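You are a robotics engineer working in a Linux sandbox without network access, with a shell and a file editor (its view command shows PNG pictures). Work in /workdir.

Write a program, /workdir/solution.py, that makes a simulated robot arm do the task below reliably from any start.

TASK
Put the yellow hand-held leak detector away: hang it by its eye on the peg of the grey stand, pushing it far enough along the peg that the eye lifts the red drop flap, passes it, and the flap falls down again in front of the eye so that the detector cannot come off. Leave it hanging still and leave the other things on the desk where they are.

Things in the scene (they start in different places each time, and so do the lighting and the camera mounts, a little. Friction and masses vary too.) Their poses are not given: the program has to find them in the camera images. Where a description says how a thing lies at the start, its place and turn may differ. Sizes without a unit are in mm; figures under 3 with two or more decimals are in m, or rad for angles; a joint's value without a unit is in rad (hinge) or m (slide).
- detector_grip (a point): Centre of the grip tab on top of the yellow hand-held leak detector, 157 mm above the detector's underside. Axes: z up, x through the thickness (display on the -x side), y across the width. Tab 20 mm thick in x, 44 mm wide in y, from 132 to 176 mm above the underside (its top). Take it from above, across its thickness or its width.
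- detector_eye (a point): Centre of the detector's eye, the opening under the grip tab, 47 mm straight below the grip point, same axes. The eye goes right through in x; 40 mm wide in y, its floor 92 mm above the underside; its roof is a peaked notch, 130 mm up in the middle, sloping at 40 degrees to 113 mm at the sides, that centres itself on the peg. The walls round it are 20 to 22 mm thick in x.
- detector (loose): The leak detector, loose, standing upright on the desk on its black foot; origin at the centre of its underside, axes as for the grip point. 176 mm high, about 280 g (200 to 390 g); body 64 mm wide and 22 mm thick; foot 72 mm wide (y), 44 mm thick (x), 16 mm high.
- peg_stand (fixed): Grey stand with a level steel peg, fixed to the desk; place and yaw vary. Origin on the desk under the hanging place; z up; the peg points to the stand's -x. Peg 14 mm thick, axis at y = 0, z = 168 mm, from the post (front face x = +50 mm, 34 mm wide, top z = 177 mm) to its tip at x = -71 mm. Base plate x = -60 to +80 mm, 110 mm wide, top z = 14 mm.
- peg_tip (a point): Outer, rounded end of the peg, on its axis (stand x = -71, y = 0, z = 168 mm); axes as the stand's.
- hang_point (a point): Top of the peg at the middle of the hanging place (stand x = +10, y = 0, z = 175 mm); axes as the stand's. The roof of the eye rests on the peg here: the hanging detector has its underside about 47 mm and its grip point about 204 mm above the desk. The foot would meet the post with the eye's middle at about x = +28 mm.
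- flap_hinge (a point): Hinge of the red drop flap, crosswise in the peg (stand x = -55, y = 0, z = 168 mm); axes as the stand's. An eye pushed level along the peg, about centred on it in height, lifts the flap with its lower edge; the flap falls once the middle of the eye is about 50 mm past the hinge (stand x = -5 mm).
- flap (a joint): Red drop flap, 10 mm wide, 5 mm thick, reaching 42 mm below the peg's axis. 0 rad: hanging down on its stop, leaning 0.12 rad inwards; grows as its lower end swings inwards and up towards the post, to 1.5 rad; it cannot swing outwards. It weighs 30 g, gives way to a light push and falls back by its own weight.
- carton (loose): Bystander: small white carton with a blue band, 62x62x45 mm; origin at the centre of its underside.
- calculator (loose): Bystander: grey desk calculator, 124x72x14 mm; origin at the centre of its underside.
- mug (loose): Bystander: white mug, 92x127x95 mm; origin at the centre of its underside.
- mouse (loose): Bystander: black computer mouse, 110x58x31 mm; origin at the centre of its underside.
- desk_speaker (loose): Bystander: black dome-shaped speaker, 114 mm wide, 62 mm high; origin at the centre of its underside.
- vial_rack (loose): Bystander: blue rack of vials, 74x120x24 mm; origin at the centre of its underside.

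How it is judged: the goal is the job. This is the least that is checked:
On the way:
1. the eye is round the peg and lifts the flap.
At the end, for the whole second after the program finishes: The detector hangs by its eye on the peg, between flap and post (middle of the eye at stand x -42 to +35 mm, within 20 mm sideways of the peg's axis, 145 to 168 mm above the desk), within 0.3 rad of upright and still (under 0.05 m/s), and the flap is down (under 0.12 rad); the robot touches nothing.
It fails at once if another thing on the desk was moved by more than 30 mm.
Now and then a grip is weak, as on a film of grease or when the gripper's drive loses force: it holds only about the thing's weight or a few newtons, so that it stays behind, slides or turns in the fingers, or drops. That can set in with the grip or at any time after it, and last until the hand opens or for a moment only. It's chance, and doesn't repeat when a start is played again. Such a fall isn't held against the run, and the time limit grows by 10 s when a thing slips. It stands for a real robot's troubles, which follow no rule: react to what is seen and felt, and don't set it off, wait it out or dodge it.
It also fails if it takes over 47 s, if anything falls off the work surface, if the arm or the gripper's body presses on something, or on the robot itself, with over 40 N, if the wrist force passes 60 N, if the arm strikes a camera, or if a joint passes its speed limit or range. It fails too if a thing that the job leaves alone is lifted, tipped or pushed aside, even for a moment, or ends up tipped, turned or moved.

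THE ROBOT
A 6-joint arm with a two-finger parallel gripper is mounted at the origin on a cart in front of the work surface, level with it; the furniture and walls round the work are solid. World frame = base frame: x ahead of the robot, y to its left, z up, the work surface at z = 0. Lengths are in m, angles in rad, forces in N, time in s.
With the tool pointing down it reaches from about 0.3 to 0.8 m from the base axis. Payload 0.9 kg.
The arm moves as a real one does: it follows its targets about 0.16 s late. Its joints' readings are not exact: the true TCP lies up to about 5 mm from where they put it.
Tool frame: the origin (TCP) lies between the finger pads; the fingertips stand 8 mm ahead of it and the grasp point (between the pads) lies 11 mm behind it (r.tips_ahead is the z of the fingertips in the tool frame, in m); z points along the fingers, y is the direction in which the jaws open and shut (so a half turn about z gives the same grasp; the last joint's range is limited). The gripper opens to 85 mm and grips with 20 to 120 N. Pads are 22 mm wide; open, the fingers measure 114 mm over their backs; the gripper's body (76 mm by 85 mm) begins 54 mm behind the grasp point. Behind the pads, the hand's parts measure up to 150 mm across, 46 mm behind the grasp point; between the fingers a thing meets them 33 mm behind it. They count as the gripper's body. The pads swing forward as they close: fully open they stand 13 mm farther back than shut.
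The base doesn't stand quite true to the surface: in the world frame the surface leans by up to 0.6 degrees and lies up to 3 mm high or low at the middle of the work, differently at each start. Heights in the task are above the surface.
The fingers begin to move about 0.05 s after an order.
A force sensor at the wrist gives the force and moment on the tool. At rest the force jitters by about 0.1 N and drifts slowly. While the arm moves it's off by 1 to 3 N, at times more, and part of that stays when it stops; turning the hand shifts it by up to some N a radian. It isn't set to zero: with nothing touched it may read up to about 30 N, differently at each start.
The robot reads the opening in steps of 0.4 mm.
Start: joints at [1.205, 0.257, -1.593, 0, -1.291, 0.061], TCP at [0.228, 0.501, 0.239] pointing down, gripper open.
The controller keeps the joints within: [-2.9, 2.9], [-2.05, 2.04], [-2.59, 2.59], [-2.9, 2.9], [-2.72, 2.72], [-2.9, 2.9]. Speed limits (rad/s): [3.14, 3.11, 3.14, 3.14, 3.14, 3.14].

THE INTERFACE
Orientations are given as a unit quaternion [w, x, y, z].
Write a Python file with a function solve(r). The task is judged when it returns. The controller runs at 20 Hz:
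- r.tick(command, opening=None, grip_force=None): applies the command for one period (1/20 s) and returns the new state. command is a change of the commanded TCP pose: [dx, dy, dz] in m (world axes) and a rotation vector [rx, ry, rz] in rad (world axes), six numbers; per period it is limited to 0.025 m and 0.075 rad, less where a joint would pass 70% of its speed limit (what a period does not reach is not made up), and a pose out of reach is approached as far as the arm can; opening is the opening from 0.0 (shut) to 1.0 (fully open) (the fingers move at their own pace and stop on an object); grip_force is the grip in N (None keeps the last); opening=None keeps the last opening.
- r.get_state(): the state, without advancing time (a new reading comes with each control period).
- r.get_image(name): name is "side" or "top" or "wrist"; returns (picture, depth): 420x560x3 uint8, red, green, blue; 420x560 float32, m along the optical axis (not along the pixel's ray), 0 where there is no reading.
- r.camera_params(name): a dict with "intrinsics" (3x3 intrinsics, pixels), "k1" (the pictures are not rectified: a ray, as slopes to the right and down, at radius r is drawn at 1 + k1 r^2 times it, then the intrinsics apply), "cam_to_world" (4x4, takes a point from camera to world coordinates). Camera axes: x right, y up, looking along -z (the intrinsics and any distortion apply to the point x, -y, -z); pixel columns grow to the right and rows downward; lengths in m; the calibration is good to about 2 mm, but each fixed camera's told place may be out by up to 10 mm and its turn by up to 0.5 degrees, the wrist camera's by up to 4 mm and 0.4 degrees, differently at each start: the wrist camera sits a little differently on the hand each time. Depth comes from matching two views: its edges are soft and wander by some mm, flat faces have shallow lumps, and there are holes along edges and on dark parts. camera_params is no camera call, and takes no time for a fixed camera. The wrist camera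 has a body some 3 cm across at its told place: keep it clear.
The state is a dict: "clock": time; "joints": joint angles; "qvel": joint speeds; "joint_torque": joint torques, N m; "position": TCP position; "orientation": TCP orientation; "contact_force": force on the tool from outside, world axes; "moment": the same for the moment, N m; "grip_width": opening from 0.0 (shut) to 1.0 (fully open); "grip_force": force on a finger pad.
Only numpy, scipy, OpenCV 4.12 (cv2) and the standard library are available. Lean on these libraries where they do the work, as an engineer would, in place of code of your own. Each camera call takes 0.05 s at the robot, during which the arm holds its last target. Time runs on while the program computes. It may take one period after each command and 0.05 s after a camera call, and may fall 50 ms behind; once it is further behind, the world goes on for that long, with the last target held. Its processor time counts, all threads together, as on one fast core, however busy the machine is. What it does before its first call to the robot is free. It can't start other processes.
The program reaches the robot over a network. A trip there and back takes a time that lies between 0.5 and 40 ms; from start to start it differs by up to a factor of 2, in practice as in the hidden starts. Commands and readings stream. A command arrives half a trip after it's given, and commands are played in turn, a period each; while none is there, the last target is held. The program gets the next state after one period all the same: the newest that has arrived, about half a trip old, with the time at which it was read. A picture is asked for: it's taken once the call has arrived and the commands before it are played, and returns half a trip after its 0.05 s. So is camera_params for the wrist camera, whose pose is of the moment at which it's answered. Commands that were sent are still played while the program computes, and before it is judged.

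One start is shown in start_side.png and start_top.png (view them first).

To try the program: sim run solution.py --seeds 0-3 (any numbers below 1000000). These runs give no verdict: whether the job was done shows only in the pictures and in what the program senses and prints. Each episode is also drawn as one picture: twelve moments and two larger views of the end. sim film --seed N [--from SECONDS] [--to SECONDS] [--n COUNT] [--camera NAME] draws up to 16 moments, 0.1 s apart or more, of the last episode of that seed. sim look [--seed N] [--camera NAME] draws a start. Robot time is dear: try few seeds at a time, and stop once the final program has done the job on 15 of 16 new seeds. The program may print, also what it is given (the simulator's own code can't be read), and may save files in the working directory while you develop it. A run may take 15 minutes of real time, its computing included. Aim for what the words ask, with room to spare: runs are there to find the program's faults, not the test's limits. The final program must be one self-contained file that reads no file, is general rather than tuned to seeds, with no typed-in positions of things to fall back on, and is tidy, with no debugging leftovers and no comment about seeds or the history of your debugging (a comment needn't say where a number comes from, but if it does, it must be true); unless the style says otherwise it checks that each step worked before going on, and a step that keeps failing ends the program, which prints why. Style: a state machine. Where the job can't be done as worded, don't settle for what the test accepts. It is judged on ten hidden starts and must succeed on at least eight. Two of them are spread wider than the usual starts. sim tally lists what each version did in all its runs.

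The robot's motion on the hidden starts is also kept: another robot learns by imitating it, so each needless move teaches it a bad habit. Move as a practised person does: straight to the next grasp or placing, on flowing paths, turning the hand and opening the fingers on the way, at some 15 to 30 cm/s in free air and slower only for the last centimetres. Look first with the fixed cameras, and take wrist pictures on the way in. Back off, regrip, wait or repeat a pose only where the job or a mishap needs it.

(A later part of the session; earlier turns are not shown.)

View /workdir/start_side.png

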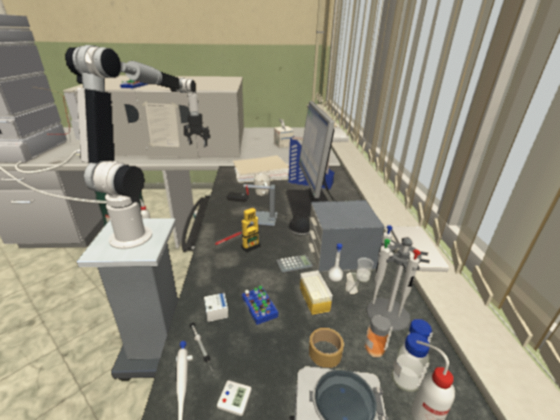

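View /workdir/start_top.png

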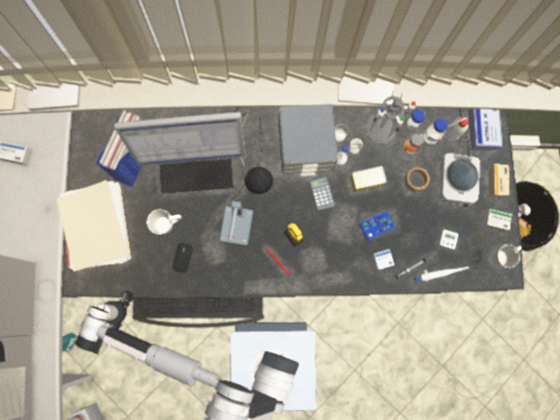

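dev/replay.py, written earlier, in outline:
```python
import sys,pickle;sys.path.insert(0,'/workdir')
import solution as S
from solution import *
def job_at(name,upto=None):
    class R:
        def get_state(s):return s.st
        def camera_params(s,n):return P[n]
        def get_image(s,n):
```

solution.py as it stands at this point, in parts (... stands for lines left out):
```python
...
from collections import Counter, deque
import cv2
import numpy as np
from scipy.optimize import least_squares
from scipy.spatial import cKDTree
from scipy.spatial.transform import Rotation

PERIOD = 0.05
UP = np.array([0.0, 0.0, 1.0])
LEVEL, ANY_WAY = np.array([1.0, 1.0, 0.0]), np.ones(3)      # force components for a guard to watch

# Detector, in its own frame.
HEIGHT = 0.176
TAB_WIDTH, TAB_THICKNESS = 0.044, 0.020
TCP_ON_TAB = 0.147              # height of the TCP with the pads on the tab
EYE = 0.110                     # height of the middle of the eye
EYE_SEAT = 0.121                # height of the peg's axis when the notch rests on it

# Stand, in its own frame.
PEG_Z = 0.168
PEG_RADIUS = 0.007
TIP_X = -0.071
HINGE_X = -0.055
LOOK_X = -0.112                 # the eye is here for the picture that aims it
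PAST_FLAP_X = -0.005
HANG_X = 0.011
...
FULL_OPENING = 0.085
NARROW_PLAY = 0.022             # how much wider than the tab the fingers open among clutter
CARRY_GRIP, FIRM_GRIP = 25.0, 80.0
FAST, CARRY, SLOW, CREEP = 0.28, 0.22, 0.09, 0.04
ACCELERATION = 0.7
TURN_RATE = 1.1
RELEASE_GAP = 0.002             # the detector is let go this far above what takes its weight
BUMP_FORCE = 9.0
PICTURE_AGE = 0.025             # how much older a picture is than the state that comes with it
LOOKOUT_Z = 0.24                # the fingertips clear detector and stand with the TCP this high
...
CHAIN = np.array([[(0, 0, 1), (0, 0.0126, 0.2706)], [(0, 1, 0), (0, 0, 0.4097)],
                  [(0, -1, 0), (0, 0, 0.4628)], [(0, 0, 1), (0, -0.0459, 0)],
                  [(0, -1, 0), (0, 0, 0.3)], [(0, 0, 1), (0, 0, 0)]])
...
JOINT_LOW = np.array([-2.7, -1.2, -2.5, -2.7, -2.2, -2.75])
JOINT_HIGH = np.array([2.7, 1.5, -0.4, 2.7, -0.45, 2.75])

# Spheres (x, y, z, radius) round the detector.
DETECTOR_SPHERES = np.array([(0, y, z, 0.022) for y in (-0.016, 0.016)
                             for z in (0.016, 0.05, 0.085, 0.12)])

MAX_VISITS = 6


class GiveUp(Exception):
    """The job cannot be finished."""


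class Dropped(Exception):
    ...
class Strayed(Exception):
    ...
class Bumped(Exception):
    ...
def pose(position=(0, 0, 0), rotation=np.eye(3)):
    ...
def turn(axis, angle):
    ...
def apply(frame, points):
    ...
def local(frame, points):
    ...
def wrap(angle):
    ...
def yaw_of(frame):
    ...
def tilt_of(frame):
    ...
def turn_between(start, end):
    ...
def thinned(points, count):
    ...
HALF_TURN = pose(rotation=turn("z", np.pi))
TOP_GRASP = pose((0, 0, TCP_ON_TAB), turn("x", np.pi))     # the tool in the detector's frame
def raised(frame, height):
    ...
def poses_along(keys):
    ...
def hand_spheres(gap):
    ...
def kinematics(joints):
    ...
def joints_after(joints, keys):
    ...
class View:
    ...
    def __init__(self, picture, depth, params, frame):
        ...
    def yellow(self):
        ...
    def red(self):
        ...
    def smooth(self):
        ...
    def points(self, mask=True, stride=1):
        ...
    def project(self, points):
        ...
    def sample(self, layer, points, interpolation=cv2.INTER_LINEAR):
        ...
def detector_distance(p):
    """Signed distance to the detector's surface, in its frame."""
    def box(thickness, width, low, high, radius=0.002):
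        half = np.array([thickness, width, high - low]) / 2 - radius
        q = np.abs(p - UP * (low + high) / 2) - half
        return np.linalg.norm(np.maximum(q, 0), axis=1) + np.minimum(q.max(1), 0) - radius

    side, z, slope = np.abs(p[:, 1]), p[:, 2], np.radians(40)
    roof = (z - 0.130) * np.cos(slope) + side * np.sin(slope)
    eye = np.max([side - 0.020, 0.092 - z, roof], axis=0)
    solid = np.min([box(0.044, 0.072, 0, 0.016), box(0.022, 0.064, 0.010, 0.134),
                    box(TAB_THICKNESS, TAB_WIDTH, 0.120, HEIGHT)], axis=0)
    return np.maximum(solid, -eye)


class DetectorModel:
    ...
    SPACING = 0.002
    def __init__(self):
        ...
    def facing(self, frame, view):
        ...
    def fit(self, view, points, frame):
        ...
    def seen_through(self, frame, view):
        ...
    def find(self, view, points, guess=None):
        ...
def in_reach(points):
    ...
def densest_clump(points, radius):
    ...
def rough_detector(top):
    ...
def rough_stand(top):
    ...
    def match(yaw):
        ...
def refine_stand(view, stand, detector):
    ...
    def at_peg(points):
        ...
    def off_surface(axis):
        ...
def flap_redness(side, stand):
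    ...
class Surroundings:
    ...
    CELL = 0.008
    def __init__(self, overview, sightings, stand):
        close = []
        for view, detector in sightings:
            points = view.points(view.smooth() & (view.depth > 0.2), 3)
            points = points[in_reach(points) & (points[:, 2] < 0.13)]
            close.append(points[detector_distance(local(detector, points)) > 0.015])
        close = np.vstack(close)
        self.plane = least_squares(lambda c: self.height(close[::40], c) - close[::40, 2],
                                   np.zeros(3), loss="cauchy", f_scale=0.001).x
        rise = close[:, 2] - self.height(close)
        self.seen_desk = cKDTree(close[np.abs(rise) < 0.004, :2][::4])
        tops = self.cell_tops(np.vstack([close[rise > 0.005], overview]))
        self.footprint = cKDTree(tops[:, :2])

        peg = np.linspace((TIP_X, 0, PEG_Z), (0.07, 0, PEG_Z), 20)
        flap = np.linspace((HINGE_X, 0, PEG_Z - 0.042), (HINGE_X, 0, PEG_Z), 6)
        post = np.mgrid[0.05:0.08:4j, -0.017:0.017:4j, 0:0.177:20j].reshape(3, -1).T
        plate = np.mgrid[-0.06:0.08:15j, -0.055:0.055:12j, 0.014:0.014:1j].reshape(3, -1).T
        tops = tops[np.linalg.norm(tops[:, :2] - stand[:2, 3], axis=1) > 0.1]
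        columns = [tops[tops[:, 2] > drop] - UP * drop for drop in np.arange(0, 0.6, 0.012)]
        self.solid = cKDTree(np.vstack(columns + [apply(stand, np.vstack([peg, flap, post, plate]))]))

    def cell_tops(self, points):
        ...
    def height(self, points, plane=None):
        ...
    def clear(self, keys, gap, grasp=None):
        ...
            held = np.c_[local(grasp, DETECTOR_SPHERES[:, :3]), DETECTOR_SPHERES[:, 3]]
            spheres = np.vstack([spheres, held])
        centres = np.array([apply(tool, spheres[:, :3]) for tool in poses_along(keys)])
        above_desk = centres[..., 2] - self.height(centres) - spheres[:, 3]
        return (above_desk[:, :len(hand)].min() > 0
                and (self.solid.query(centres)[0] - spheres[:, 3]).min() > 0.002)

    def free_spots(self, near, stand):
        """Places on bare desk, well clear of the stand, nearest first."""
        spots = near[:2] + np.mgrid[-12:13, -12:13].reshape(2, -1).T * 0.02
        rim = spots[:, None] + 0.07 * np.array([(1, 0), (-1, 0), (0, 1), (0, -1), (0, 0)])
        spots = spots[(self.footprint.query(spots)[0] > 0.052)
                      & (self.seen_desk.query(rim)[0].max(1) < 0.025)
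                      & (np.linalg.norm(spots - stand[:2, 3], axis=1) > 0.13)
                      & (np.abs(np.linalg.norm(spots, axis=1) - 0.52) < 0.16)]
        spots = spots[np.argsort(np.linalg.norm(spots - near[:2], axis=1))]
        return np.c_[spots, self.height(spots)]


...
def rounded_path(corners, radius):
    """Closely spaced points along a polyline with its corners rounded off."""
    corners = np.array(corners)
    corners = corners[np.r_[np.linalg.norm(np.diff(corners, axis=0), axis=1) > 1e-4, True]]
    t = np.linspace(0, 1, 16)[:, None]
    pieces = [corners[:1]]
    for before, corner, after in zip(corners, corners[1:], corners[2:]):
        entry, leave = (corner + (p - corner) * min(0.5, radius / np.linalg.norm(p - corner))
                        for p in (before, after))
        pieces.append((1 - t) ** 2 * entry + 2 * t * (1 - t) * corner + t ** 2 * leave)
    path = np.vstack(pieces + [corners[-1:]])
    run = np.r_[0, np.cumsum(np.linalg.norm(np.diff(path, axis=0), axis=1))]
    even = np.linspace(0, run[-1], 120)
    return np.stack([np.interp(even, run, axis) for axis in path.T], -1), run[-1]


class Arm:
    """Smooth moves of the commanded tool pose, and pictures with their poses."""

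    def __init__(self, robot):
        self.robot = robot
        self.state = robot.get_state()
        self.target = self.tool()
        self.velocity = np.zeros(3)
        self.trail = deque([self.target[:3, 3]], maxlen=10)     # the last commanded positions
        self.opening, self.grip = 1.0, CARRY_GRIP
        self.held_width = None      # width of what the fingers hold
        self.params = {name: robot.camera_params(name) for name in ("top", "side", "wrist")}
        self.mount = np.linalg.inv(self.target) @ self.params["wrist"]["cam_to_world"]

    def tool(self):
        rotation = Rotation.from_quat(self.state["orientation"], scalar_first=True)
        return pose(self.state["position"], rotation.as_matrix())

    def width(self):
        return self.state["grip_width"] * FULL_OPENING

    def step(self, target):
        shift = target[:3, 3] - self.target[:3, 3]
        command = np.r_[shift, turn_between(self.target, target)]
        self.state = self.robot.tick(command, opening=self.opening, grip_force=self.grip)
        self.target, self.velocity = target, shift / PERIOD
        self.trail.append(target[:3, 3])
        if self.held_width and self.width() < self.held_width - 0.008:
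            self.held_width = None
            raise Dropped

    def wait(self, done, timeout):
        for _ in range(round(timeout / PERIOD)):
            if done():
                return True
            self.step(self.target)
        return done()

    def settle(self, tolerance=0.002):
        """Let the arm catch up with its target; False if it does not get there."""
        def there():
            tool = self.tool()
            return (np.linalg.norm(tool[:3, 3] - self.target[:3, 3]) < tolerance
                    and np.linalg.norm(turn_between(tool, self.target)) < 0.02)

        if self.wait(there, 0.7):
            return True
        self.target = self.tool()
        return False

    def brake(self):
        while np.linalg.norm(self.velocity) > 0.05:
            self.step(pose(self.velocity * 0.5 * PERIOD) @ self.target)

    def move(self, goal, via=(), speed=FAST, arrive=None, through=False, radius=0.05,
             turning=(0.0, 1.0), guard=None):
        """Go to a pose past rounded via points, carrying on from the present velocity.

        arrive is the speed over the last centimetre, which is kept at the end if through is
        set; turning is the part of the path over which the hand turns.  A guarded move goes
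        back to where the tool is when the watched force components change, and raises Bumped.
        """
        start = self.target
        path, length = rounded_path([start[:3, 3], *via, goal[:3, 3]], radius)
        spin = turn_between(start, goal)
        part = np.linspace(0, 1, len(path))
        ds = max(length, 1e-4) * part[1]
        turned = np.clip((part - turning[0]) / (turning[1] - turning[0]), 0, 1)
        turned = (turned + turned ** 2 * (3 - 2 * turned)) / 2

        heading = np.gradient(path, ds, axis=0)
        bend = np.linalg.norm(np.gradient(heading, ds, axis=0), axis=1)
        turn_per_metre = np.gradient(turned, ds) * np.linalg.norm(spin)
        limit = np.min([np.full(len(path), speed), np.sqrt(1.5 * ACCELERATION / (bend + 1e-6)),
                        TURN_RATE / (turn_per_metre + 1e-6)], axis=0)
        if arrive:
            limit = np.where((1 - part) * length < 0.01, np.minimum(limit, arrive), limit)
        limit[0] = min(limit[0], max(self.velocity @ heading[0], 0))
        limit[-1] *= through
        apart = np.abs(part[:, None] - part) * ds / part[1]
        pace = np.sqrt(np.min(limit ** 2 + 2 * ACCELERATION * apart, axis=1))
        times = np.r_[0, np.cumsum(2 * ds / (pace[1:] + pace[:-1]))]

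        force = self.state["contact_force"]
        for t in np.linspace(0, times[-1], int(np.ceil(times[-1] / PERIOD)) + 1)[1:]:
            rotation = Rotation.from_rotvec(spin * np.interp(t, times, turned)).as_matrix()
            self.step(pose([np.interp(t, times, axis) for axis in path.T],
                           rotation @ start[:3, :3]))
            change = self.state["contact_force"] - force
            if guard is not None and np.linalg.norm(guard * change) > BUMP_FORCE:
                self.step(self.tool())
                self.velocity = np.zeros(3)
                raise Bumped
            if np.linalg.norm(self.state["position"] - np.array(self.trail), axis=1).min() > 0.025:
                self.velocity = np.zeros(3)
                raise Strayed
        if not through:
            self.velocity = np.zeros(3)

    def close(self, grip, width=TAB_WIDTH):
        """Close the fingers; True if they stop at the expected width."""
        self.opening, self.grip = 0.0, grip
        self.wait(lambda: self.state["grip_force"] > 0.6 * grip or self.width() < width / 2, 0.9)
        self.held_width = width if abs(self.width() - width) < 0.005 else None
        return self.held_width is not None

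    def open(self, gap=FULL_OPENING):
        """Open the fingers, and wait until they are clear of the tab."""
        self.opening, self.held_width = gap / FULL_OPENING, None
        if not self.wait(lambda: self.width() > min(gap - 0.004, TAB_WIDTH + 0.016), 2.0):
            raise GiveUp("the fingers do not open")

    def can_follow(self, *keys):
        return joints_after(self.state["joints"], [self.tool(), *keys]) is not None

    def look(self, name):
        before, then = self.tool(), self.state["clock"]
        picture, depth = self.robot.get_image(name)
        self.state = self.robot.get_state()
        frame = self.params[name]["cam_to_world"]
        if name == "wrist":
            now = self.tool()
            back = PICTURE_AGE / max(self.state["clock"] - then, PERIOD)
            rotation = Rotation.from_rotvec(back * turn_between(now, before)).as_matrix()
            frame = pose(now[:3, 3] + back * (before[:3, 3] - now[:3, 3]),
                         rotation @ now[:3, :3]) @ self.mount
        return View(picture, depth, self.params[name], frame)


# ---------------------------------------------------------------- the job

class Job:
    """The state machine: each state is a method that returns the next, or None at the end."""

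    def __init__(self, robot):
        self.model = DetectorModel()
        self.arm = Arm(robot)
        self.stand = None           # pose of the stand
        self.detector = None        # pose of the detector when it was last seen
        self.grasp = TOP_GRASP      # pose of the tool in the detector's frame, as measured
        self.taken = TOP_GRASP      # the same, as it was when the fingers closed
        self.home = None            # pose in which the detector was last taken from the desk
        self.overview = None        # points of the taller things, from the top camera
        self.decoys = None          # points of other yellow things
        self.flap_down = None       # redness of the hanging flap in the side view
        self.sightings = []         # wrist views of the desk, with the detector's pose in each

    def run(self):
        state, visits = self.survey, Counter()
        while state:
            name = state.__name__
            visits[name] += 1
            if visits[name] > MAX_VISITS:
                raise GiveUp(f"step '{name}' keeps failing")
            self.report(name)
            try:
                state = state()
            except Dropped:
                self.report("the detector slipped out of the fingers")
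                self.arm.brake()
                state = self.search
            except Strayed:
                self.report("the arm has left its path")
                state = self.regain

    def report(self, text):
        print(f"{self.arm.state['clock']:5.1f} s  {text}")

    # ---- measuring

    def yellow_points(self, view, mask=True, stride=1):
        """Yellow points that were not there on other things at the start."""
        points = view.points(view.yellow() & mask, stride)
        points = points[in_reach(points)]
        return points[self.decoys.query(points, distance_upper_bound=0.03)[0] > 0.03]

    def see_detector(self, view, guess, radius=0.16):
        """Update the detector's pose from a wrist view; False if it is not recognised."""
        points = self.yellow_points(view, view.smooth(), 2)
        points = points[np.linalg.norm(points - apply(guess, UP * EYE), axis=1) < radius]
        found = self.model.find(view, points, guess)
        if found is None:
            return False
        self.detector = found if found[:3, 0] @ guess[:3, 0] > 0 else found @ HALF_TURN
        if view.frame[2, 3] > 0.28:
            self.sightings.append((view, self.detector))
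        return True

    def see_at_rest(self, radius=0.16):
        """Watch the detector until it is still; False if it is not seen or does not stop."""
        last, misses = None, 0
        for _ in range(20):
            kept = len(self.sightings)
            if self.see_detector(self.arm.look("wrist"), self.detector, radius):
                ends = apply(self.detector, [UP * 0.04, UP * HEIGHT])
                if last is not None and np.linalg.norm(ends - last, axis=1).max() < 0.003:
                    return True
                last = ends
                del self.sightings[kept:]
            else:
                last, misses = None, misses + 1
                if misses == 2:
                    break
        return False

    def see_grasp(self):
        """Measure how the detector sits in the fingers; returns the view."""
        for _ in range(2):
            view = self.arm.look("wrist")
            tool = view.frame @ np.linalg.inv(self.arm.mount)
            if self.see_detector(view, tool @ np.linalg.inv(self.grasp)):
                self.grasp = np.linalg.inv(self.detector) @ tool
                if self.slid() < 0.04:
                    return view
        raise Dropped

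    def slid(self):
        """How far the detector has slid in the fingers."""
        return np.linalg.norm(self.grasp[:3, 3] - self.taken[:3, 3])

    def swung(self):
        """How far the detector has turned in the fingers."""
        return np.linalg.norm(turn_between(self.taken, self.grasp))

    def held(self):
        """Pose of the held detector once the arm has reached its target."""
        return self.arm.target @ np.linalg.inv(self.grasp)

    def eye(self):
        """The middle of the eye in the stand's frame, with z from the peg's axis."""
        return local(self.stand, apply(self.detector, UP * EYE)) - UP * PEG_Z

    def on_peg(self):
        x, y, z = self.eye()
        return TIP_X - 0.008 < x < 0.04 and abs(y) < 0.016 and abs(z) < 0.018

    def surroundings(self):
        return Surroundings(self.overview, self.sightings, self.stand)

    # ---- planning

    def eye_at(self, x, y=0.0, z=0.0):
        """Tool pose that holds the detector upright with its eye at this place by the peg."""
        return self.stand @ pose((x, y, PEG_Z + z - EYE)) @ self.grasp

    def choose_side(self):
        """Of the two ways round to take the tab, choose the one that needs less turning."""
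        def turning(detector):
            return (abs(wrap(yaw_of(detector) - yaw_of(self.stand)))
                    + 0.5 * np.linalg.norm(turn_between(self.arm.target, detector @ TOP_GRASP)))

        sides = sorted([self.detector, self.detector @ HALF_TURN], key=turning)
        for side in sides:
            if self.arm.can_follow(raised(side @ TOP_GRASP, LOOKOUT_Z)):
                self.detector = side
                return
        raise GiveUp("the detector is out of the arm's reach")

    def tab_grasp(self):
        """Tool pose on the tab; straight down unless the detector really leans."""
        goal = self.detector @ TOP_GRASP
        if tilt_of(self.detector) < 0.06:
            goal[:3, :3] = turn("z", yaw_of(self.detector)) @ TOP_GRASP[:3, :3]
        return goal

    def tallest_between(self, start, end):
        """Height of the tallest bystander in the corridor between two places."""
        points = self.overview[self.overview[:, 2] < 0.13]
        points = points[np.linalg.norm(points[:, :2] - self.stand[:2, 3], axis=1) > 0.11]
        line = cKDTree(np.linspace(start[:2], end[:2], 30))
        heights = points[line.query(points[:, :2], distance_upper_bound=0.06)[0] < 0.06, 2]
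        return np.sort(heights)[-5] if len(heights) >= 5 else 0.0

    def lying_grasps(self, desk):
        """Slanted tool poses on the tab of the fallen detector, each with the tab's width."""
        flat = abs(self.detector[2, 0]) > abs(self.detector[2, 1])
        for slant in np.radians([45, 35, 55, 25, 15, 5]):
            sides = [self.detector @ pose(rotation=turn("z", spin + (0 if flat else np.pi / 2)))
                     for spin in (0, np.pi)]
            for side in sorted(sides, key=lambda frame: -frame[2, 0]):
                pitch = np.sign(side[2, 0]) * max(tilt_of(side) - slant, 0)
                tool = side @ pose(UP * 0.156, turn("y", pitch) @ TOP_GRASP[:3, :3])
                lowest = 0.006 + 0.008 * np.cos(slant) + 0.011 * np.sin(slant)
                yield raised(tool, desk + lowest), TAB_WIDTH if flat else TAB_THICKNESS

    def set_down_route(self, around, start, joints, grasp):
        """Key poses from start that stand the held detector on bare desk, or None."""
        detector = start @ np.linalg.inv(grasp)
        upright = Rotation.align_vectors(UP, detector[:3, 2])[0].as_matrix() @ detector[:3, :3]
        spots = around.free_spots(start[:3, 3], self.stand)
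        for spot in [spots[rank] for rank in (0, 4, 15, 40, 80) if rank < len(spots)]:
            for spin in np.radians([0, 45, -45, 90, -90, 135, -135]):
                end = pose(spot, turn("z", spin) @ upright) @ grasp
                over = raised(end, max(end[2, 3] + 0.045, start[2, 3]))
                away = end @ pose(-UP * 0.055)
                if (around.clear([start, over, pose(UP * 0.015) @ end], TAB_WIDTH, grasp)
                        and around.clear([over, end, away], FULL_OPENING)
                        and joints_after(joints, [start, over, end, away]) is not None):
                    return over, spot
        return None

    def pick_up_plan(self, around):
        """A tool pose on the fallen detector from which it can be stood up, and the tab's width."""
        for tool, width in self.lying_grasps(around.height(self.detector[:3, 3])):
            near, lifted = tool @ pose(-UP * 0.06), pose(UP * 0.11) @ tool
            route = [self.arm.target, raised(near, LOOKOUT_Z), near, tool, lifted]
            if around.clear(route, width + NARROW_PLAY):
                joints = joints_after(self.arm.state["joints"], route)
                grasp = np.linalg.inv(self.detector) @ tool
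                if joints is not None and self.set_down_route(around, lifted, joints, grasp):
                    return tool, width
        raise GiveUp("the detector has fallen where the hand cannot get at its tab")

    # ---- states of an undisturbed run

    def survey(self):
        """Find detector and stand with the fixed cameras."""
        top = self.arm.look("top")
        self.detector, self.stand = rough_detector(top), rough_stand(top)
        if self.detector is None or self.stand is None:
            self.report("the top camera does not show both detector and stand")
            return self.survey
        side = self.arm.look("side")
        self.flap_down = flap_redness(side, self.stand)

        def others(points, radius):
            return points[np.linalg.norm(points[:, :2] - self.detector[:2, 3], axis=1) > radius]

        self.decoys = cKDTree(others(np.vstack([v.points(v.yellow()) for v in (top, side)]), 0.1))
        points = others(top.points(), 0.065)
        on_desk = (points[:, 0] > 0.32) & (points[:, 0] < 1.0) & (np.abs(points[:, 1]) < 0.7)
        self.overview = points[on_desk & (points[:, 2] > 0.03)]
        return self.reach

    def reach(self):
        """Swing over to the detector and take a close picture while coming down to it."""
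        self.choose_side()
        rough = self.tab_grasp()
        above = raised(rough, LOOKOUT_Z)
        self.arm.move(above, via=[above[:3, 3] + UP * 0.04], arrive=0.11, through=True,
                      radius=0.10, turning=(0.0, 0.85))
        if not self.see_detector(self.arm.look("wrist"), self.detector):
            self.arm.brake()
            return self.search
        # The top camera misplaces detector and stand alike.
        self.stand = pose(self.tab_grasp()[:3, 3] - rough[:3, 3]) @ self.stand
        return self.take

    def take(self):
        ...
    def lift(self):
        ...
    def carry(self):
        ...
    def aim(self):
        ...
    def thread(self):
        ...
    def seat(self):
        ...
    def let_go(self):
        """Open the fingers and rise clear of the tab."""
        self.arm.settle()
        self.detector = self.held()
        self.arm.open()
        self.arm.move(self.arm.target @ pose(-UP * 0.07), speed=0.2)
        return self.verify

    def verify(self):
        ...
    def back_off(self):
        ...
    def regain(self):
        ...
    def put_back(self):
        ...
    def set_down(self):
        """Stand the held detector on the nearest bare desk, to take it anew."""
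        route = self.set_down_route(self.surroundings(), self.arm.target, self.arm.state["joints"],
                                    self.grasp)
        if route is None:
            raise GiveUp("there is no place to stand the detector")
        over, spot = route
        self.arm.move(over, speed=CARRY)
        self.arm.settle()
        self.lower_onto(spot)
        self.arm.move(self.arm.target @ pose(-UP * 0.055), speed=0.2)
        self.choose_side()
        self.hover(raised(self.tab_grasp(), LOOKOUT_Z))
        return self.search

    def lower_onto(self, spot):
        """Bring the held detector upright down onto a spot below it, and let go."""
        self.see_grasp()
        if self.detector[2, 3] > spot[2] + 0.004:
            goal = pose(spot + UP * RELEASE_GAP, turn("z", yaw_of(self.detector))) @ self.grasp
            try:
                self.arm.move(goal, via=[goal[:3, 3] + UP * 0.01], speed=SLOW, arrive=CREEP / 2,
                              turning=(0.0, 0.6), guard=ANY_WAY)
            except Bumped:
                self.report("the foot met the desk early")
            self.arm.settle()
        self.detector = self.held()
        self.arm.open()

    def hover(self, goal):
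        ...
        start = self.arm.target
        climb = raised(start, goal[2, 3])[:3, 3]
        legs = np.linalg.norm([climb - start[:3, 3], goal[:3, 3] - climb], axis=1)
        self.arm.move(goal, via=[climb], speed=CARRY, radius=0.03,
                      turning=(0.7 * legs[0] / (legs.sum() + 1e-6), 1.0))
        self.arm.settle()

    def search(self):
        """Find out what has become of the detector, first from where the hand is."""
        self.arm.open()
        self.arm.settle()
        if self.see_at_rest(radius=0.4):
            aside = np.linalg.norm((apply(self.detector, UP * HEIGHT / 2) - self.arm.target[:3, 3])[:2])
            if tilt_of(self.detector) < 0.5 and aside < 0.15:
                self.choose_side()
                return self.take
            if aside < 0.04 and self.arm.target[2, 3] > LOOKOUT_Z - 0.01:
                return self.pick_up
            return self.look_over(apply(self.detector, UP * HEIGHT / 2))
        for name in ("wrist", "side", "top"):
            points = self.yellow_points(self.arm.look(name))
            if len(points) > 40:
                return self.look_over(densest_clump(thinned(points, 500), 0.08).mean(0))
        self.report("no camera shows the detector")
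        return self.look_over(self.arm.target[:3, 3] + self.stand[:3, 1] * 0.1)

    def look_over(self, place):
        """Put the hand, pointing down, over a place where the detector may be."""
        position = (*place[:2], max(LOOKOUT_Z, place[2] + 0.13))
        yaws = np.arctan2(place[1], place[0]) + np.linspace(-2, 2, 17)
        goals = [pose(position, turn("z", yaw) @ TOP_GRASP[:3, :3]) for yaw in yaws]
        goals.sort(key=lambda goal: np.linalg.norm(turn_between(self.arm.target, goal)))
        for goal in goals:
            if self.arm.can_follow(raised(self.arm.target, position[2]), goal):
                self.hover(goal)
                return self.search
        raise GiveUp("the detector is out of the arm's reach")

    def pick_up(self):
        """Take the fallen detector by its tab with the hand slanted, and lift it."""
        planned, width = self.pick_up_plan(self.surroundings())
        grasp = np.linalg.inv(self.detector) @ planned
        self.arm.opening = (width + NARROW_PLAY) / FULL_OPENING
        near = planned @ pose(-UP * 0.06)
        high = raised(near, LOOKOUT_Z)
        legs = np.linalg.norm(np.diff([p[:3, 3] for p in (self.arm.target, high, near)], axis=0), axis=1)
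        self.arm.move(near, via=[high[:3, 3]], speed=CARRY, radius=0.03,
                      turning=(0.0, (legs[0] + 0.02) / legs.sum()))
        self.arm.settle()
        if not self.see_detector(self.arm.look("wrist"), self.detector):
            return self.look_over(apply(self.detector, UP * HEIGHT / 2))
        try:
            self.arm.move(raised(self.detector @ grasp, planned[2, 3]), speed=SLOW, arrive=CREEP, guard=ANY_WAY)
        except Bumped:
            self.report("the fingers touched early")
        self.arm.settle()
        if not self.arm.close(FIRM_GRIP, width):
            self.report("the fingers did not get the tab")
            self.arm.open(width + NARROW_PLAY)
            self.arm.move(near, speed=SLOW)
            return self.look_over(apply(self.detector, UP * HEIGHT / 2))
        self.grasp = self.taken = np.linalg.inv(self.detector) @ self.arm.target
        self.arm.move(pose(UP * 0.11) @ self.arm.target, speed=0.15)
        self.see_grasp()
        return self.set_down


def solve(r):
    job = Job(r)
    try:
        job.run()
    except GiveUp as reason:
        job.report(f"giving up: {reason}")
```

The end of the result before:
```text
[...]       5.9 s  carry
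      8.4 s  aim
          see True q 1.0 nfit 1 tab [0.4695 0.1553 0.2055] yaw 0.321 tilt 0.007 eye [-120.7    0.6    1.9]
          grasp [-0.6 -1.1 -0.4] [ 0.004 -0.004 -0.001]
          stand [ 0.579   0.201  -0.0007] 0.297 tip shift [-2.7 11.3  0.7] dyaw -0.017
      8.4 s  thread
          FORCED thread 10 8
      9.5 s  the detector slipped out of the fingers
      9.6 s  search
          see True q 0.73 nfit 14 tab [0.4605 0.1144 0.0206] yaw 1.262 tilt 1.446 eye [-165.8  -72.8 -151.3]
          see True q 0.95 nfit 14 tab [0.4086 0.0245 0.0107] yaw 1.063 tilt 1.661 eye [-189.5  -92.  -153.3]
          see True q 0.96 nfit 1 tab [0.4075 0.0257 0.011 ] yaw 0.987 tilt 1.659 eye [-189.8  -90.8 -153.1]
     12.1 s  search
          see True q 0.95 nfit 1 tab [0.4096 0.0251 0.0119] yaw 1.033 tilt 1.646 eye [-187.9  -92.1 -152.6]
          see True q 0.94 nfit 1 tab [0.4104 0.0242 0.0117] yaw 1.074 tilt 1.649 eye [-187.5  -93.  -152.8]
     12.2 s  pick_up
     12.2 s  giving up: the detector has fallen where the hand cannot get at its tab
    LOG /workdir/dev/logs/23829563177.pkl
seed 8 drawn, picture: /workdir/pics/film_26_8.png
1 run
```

```bash
cd /workdir/dev; python replay.py 23798256444 12;python replay.py 23829563177 13
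```

View /workdir/dev/o0.png

```text
[ 0.00678662 -0.00062537 -0.00342745] [[ 0.05 -0.83 -0.55  0.37]
 [-0.07 -0.55  0.83 -0.1 ]
 [-1.   -0.   -0.08  0.02]
 [ 0.    0.    0.    1.  ]]
slant 45 True 0.118 0 [ 0.404 -0.034  0.007] None False
slant 45 True 0.118 4 [ 0.404 -0.034  0.007] None False
slant 35 True 0.116 0 [ 0.404 -0.034  0.007] None False
slant 35 True 0.116 4 [ 0.404 -0.034  0.007] None False
slant 55 True 0.119 0 [ 0.404 -0.034  0.007] None False
slant 55 True 0.119 4 [ 0.404 -0.034  0.007] None False
slant 25 True 0.114 0 [ 0.404 -0.034  0.007] None False
slant 25 True 0.114 4 [ 0.404 -0.034  0.007] None False
slant 15 True 0.112 0 [ 0.404 -0.034  0.007] None False
slant 15 True 0.112 4 [ 0.404 -0.034  0.007] None False
slant 5 True 0.110 0 [ 0.404 -0.034  0.007] None False
slant 5 True 0.110 4 [ 0.404 -0.034  0.007] None False
[-0.00052212 -0.00321998  0.00045324] [[-0.04 -0.89 -0.45  0.48]
 [-0.07  0.45 -0.89  0.16]
 [ 1.   -0.   -0.08  0.02]
 [ 0.    0.    0.    1.  ]]
slant 45 False -0.004 4 [ 0.434 -0.015  0.033] None False
slant 45 False -0.004 0 [ 0.434 -0.015  0.033] [-0.5  0.1 -2.2  0.9 -1.1  1. ] True
slant 35 False -0.004 4 [ 0.434 -0.015  0.033] None False
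slant 35 False -0.004 0 [ 0.434 -0.015  0.033] [-0.3  0.  -2.2  0.8 -1.   1.2] True
slant 55 False -0.006 4 [ 0.434 -0.015  0.021] None False
slant 55 False -0.006 0 [ 0.434 -0.015  0.021] [-0.6  0.2 -2.2  1.1 -1.2  0.8] True
slant 25 False -0.002 4 [ 0.434 -0.015  0.033] [-0.2 -0.  -2.2  0.5 -0.9 -1.6] True
slant 25 False -0.002 0 [ 0.434 -0.015  0.033] [-0.2 -0.  -2.2  0.5 -0.9  1.5] True
slant 15 False 0.000 4 [ 0.434 -0.015  0.033] [-0.1 -0.  -2.2  0.3 -0.9 -1.3] True
slant 15 False 0.000 0 [ 0.434 -0.015  0.033] [-0.1 -0.  -2.2  0.3 -0.9  1.8] True
slant 5 True 0.002 4 [ 0.434 -0.015  0.021] [ 0.1  0.  -2.1  0.1 -0.9 -1.1] True
slant 5 True 0.002 0 [ 0.434 -0.015  0.021] [ 0.1  0.  -2.1  0.1 -0.9  2. ] False
```

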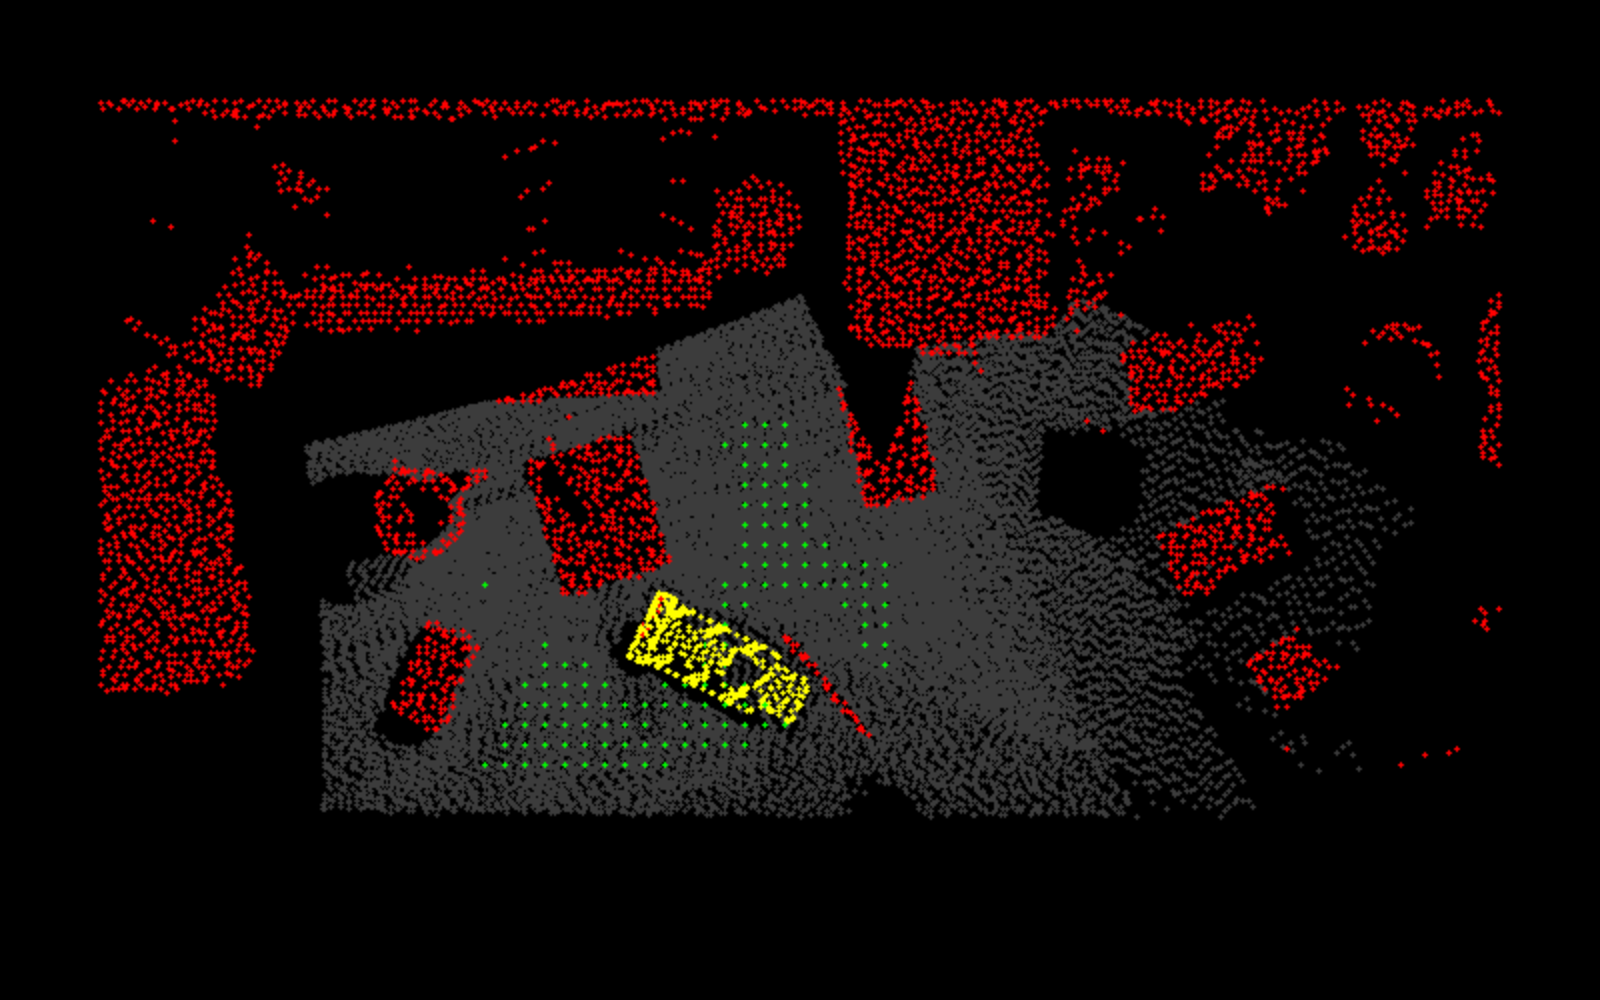

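```bash
cd /workdir; python - <<'E'
exec(open('dev/ed.py').read())
rep('TAB_WIDTH, TAB_THICKNESS = 0.044, 0.020\n','TAB_WIDTH, TAB_THICKNESS = 0.044, 0.020\nBODY_WIDTH, BODY_THICKNESS = 0.064, 0.022\n')
rep('box(0.022, 0.064, 0.010, 0.134),\n                    box(','box(BODY_THICKNESS, BODY_WIDTH, 0.010, 0.134),\n                    box(')
rep('''        tops = self.cell_tops(''','''        unseen = cKDTree(close[::4, :2]).query(overview[:, :2], distance_upper_bound=0.01)[0] > 0.01
        overview = overview[unseen | (overview[:, 2] > 0.12)]       # the close views are truer
        tops = self.cell_tops(''')
rep('''        self.overview = points[on_desk & (points[:, 2] > 0.03)]
''','''        points = points[on_desk] - UP * np.median(points[on_desk & (points[:, 2] < 0.03), 2])
        self.overview = points[points[:, 2] > 0.03]
''')
rep('''        # The top camera misplaces detector and stand alike.
        self.stand = pose(self.tab_grasp()[:3, 3] - rough[:3, 3]) @ self.stand
''','''        error = self.tab_grasp()[:3, 3] - rough[:3, 3]      # the top camera misplaces all alike
        self.stand, self.overview = pose(error) @ self.stand, self.overview + error
''')
rep('''        if not self.wait(lambda: self.width() > min(gap - 0.004, TAB_WIDTH + 0.016), 2.0):''','''        enough = min(gap - 0.004, max(self.width(), TAB_WIDTH) + 0.016)
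        if not self.wait(lambda: self.width() > enough, 2.0):''')
rep('''    def free_spots(self''','''    def bare(self, points):
        """Whether the desk has been seen to be bare under and beside all these points."""
        return (self.footprint.query(points[:, :2])[0].min() > 0.012
                and self.seen_desk.query(points[:, :2])[0].max() < 0.025)

    def free_spots(self''')
rep('''        return np.c_[spots, self.height(spots)]
''','''        spots = spots[[rank for rank in (0, 4, 12, 25, 45, 70, 100) if rank < len(spots)]]
        return np.c_[spots, self.height(spots)]
''')
rep('"""Places on bare desk, well clear of the stand, nearest first."""','"""A spread of places on bare desk, well clear of the stand, nearest first."""')
between('    def lying_grasps','    # ---- states of an','')
rep('''# ---------------------------------------------------------------- the job
''','''# ---------------------------------------------------------------- planning after a fall

def lies_flat(detector):
    """Whether a fallen detector lies on its face or back, and not on its side."""
    return abs(detector[2, 0]) > abs(detector[2, 1])


def way_in(start, tool):
    """Key poses from start to a grasp near the desk, and up from it again."""
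    near = tool @ pose(-UP * 0.06)
    return [start, raised(near, LOOKOUT_Z), near, tool, pose(UP * 0.11) @ tool]


class Rescue:
    """Searches for moves that the arm can follow without touching anything."""

    def __init__(self, around, stand):
        self.around, self.stand = around, stand

    def grasps(self, detector, height, slants):
        """Tool poses on a fallen detector, leaning by each slant towards its top."""
        spins = np.array([0, np.pi]) + (0 if lies_flat(detector) else np.pi / 2)
        sides = sorted((detector @ pose(rotation=turn("z", spin)) for spin in spins),
                       key=lambda side: -side[2, 0])
        for slant in np.radians(slants):
            lowest = 0.006 + 0.008 * np.cos(slant) + 0.011 * np.sin(slant)
            for side in sides:
                pitch = np.sign(side[2, 0]) * max(tilt_of(side) - slant, 0)
                tool = side @ pose(UP * height, turn("y", pitch) @ TOP_GRASP[:3, :3])
                yield raised(tool, self.around.height(tool[:3, 3]) + lowest)

    def follow(self, joints, keys, gap, grasp=None):
        """The joints after a route, or None if it is blocked or out of reach."""
        return joints_after(joints, keys) if self.around.clear(keys, gap, grasp) else None

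    def standing(self, start, joints, grasp):
        """How to stand the held detector on bare desk: a tool pose above a spot, and the spot."""
        detector = start @ np.linalg.inv(grasp)
        upright = Rotation.align_vectors(UP, detector[:3, 2])[0].as_matrix() @ detector[:3, :3]
        for spot in self.around.free_spots(start[:3, 3], self.stand):
            for spin in np.radians([0, 45, -45, 90, -90, 135, -135]):
                end = pose(spot + UP * 0.01, turn("z", spin) @ upright) @ grasp
                over = raised(end, max(end[2, 3] + 0.035, start[2, 3]))
                there = self.follow(joints, [start, over, end], TAB_WIDTH, grasp)
                away = [end, end @ pose(-UP * 0.055)]
                if there is not None and self.follow(there, away, FULL_OPENING) is not None:
                    return over, spot
        return None

    def by_tab(self, start, joints, detector):
        """A grasp on the tab from which the fallen detector can be stood up, and its width."""
        width = TAB_WIDTH if lies_flat(detector) else TAB_THICKNESS
        for tool in self.grasps(detector, 0.156, [45, 35, 55, 25, 15, 5]):
            route = way_in(start, tool)
            lifted = self.follow(joints, route, width + NARROW_PLAY)
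            if lifted is not None and self.standing(route[-1], lifted, np.linalg.inv(detector) @ tool):
                return tool, width
        return None

    def by_body(self, start, joints, detector):
        """A grasp on the body, its width, and a pose to lay the detector where by_tab works."""
        width = BODY_WIDTH if lies_flat(detector) else BODY_THICKNESS
        outline = np.mgrid[-0.022:0.022:3j, -0.036:0.036:4j, 0:HEIGHT:10j].reshape(3, -1).T
        for tool in self.grasps(detector, 0.05, [0]):
            if not lies_flat(detector):
                tool = pose(UP * 0.014) @ tool      # keeps the palm off its upper side
            route, grasp = way_in(start, tool), np.linalg.inv(detector) @ tool
            lifted = self.follow(joints, route, width + NARROW_PLAY)
            if lifted is None:
                continue
            for spot in self.around.free_spots(tool[:3, 3], self.stand):
                for spin in np.radians([0, 45, -45, 90, -90, 135, -135]):
                    laid = pose(rotation=turn("z", spin) @ detector[:3, :3])
                    laid[:3, 3] = spot - LEVEL * apply(laid, UP * EYE)
                    laid[2, 3] += RELEASE_GAP + (0.022 if lies_flat(detector) else 0.036)
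                    if not self.around.bare(apply(laid, outline)):
                        continue
                    end = laid @ grasp
                    over = raised(end, route[-1][2, 3])
                    there = self.follow(lifted, [route[-1], over, end], width + NARROW_PLAY)
                    if (there is not None and self.around.clear([route[-1], over], width, grasp)
                            and self.by_tab(raised(over, LOOKOUT_Z), there, laid)):
                        return tool, width, laid
        return None


# ---------------------------------------------------------------- the job
''')
rep('''    def surroundings(self):
        return Surroundings(self.overview, self.sightings, self.stand)

    # ---- planning
''','''    # ---- planning

    def rescue(self):
        return Rescue(Surroundings(self.overview, self.sightings, self.stand), self.stand)
''')
between('        route = self.set_down_route','        if route is None','''        route = self.rescue().standing(self.arm.target, self.arm.state["joints"], self.grasp)
''')
between('    def pick_up(self)','def solve(r)','''    def pick_up(self):
        """Lift the fallen detector by its tab, with the hand slanted so that it can stand it up."""
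        plan = self.rescue().by_tab(self.arm.target, self.arm.state["joints"], self.detector)
        if plan is None:
            self.report("the hand cannot get at the tab")
            return self.shift
        return self.set_down if self.lift_fallen(*plan) else self.look_again

    def shift(self):
        """Lay the fallen detector where the hand can get at its tab."""
        plan = self.rescue().by_body(self.arm.target, self.arm.state["joints"], self.detector)
        if plan is None:
            raise GiveUp("the detector has fallen where the hand cannot get at it")
        tool, width, laid = plan
        if self.lift_fallen(tool, width):
            end = laid @ self.grasp
            self.arm.move(raised(end, self.arm.target[2, 3]), speed=CARRY)
            self.touch_down(end)
            self.detector = self.held()
            self.arm.open(width + NARROW_PLAY)
            self.arm.move(pose(UP * 0.08) @ self.arm.target, speed=0.2)
        return self.look_again

    def lift_fallen(self, tool, width):
        """Take the fallen detector at a planned tool pose and lift it; False if that fails."""
        grasp = np.linalg.inv(self.detector) @ tool
        start, high, near, _, _ = (key[:3, 3] for key in way_in(self.arm.target, tool))
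        legs = np.linalg.norm([high - start, near - high], axis=1)
        self.arm.opening = min((width + NARROW_PLAY) / FULL_OPENING, 1.0)
        self.arm.move(pose(near, tool[:3, :3]), via=[high], speed=CARRY, radius=0.03,
                      turning=(0.0, (legs[0] + 0.02) / legs.sum()))
        self.arm.settle()
        if not self.see_detector(self.arm.look("wrist"), self.detector):
            return False
        self.touch_down(raised(self.detector @ grasp, tool[2, 3]))
        if not self.arm.close(FIRM_GRIP, width):
            self.report("the fingers did not get the detector")
            self.arm.open(width + NARROW_PLAY)
            self.arm.move(self.arm.target @ pose(-UP * 0.06), speed=SLOW)
            return False
        self.grasp = self.taken = np.linalg.inv(self.detector) @ self.arm.target
        self.arm.move(pose(UP * 0.11) @ self.arm.target, speed=0.15)
        self.see_grasp()
        return True


''')
between('            try:\n                self.arm.move(goal, via=[goal[:3, 3] + UP * 0.01]','        self.detector = self.held()\n        self.arm.open()\n\n    def hover','''            self.touch_down(goal)
''')
rep('''    def lower_onto(self''','''    def touch_down(self, goal):
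        """Go to a pose just short of a contact, and stop if the contact comes early."""
        try:
            self.arm.move(goal, speed=0.12, arrive=CREEP, turning=(0.0, 0.6), guard=ANY_WAY)
        except Bumped:
            self.report("contact came early")
        self.arm.settle()

    def lower_onto(self''')
rep('''            goal = pose(spot + UP * RELEASE_GAP, turn("z", yaw_of(self.detector))) @ self.grasp
            self.touch_down(goal)
''','''            standing = pose(spot + UP * RELEASE_GAP, turn("z", yaw_of(self.detector)))
            self.touch_down(standing @ self.grasp)
''')
rep('self.opening, self.held_width = gap / FULL_OPENING, None','gap = min(gap, FULL_OPENING)\n        self.opening, self.held_width = gap / FULL_OPENING, None')
between('    def search(self)','        position = (*place','''    def search(self):
        """Find out what has become of the detector, first from where the hand is."""
        if self.arm.target[2, 3] < 0.13:        # down among the clutter, open no wider than needed
            self.arm.open(max(self.arm.width(), TAB_THICKNESS) + NARROW_PLAY)
            return self.look_again
        self.arm.open()
        self.arm.settle()
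        if self.see_at_rest(radius=0.4):
            middle = apply(self.detector, UP * HEIGHT / 2)
            aside = np.linalg.norm(LEVEL * (middle - self.arm.target[:3, 3]))
            if tilt_of(self.detector) < 0.5 and aside < 0.15:
                self.choose_side()
                return self.take
            if aside < 0.04 and self.arm.target[2, 3] > LOOKOUT_Z - 0.01:
                return self.pick_up
            return self.look_again
        for name in ("wrist", "side", "top"):
            points = self.yellow_points(self.arm.look(name))
            if len(points) > 40:
                place = densest_clump(thinned(points, 500), 0.08).mean(0)
                break
        else:
            self.report("no camera shows the detector")
            place = self.arm.target[:3, 3] * LEVEL + self.stand[:3, 1] * 0.1
        self.detector = pose(place - UP * HEIGHT / 2)
        return self.look_again

    def look_again(self):
        """Put the hand, pointing down, over the place where the detector is thought to be."""
        place = apply(self.detector, UP * HEIGHT / 2)
''')
rep('MAX_VISITS = 6','MAX_VISITS = 8                  # of any one state')
save()
E
cd dev; cat > rp2.py <<'E'
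from replay import *
import time
for n,t in (('23798256444',12),('23829563177',13),('23665267440',12)):
    j=job_at(n,t);t=time.time();R=j.rescue();a=(j.arm.target,j.arm.state['joints'],j.detector)
    p=R.by_tab(*a);print(n,p is not None,time.time()-t);t=time.time();p=R.by_body(*a);print(None if p is None else p[2].round(2),time.time()-t)
E
python rp2.py
```

```text
23798256444 False 0.20163321495056152
None 0.7440650463104248
23829563177 True 0.15546035766601562
None 0.4668557643890381
23665267440 False 0.2116537094116211
[[ 0.23  0.04 -0.97  0.53]
 [ 0.97  0.    0.24  0.36]
 [ 0.01 -1.   -0.04  0.03]
 [ 0.    0.    0.    1.  ]] 0.06877541542053223
```

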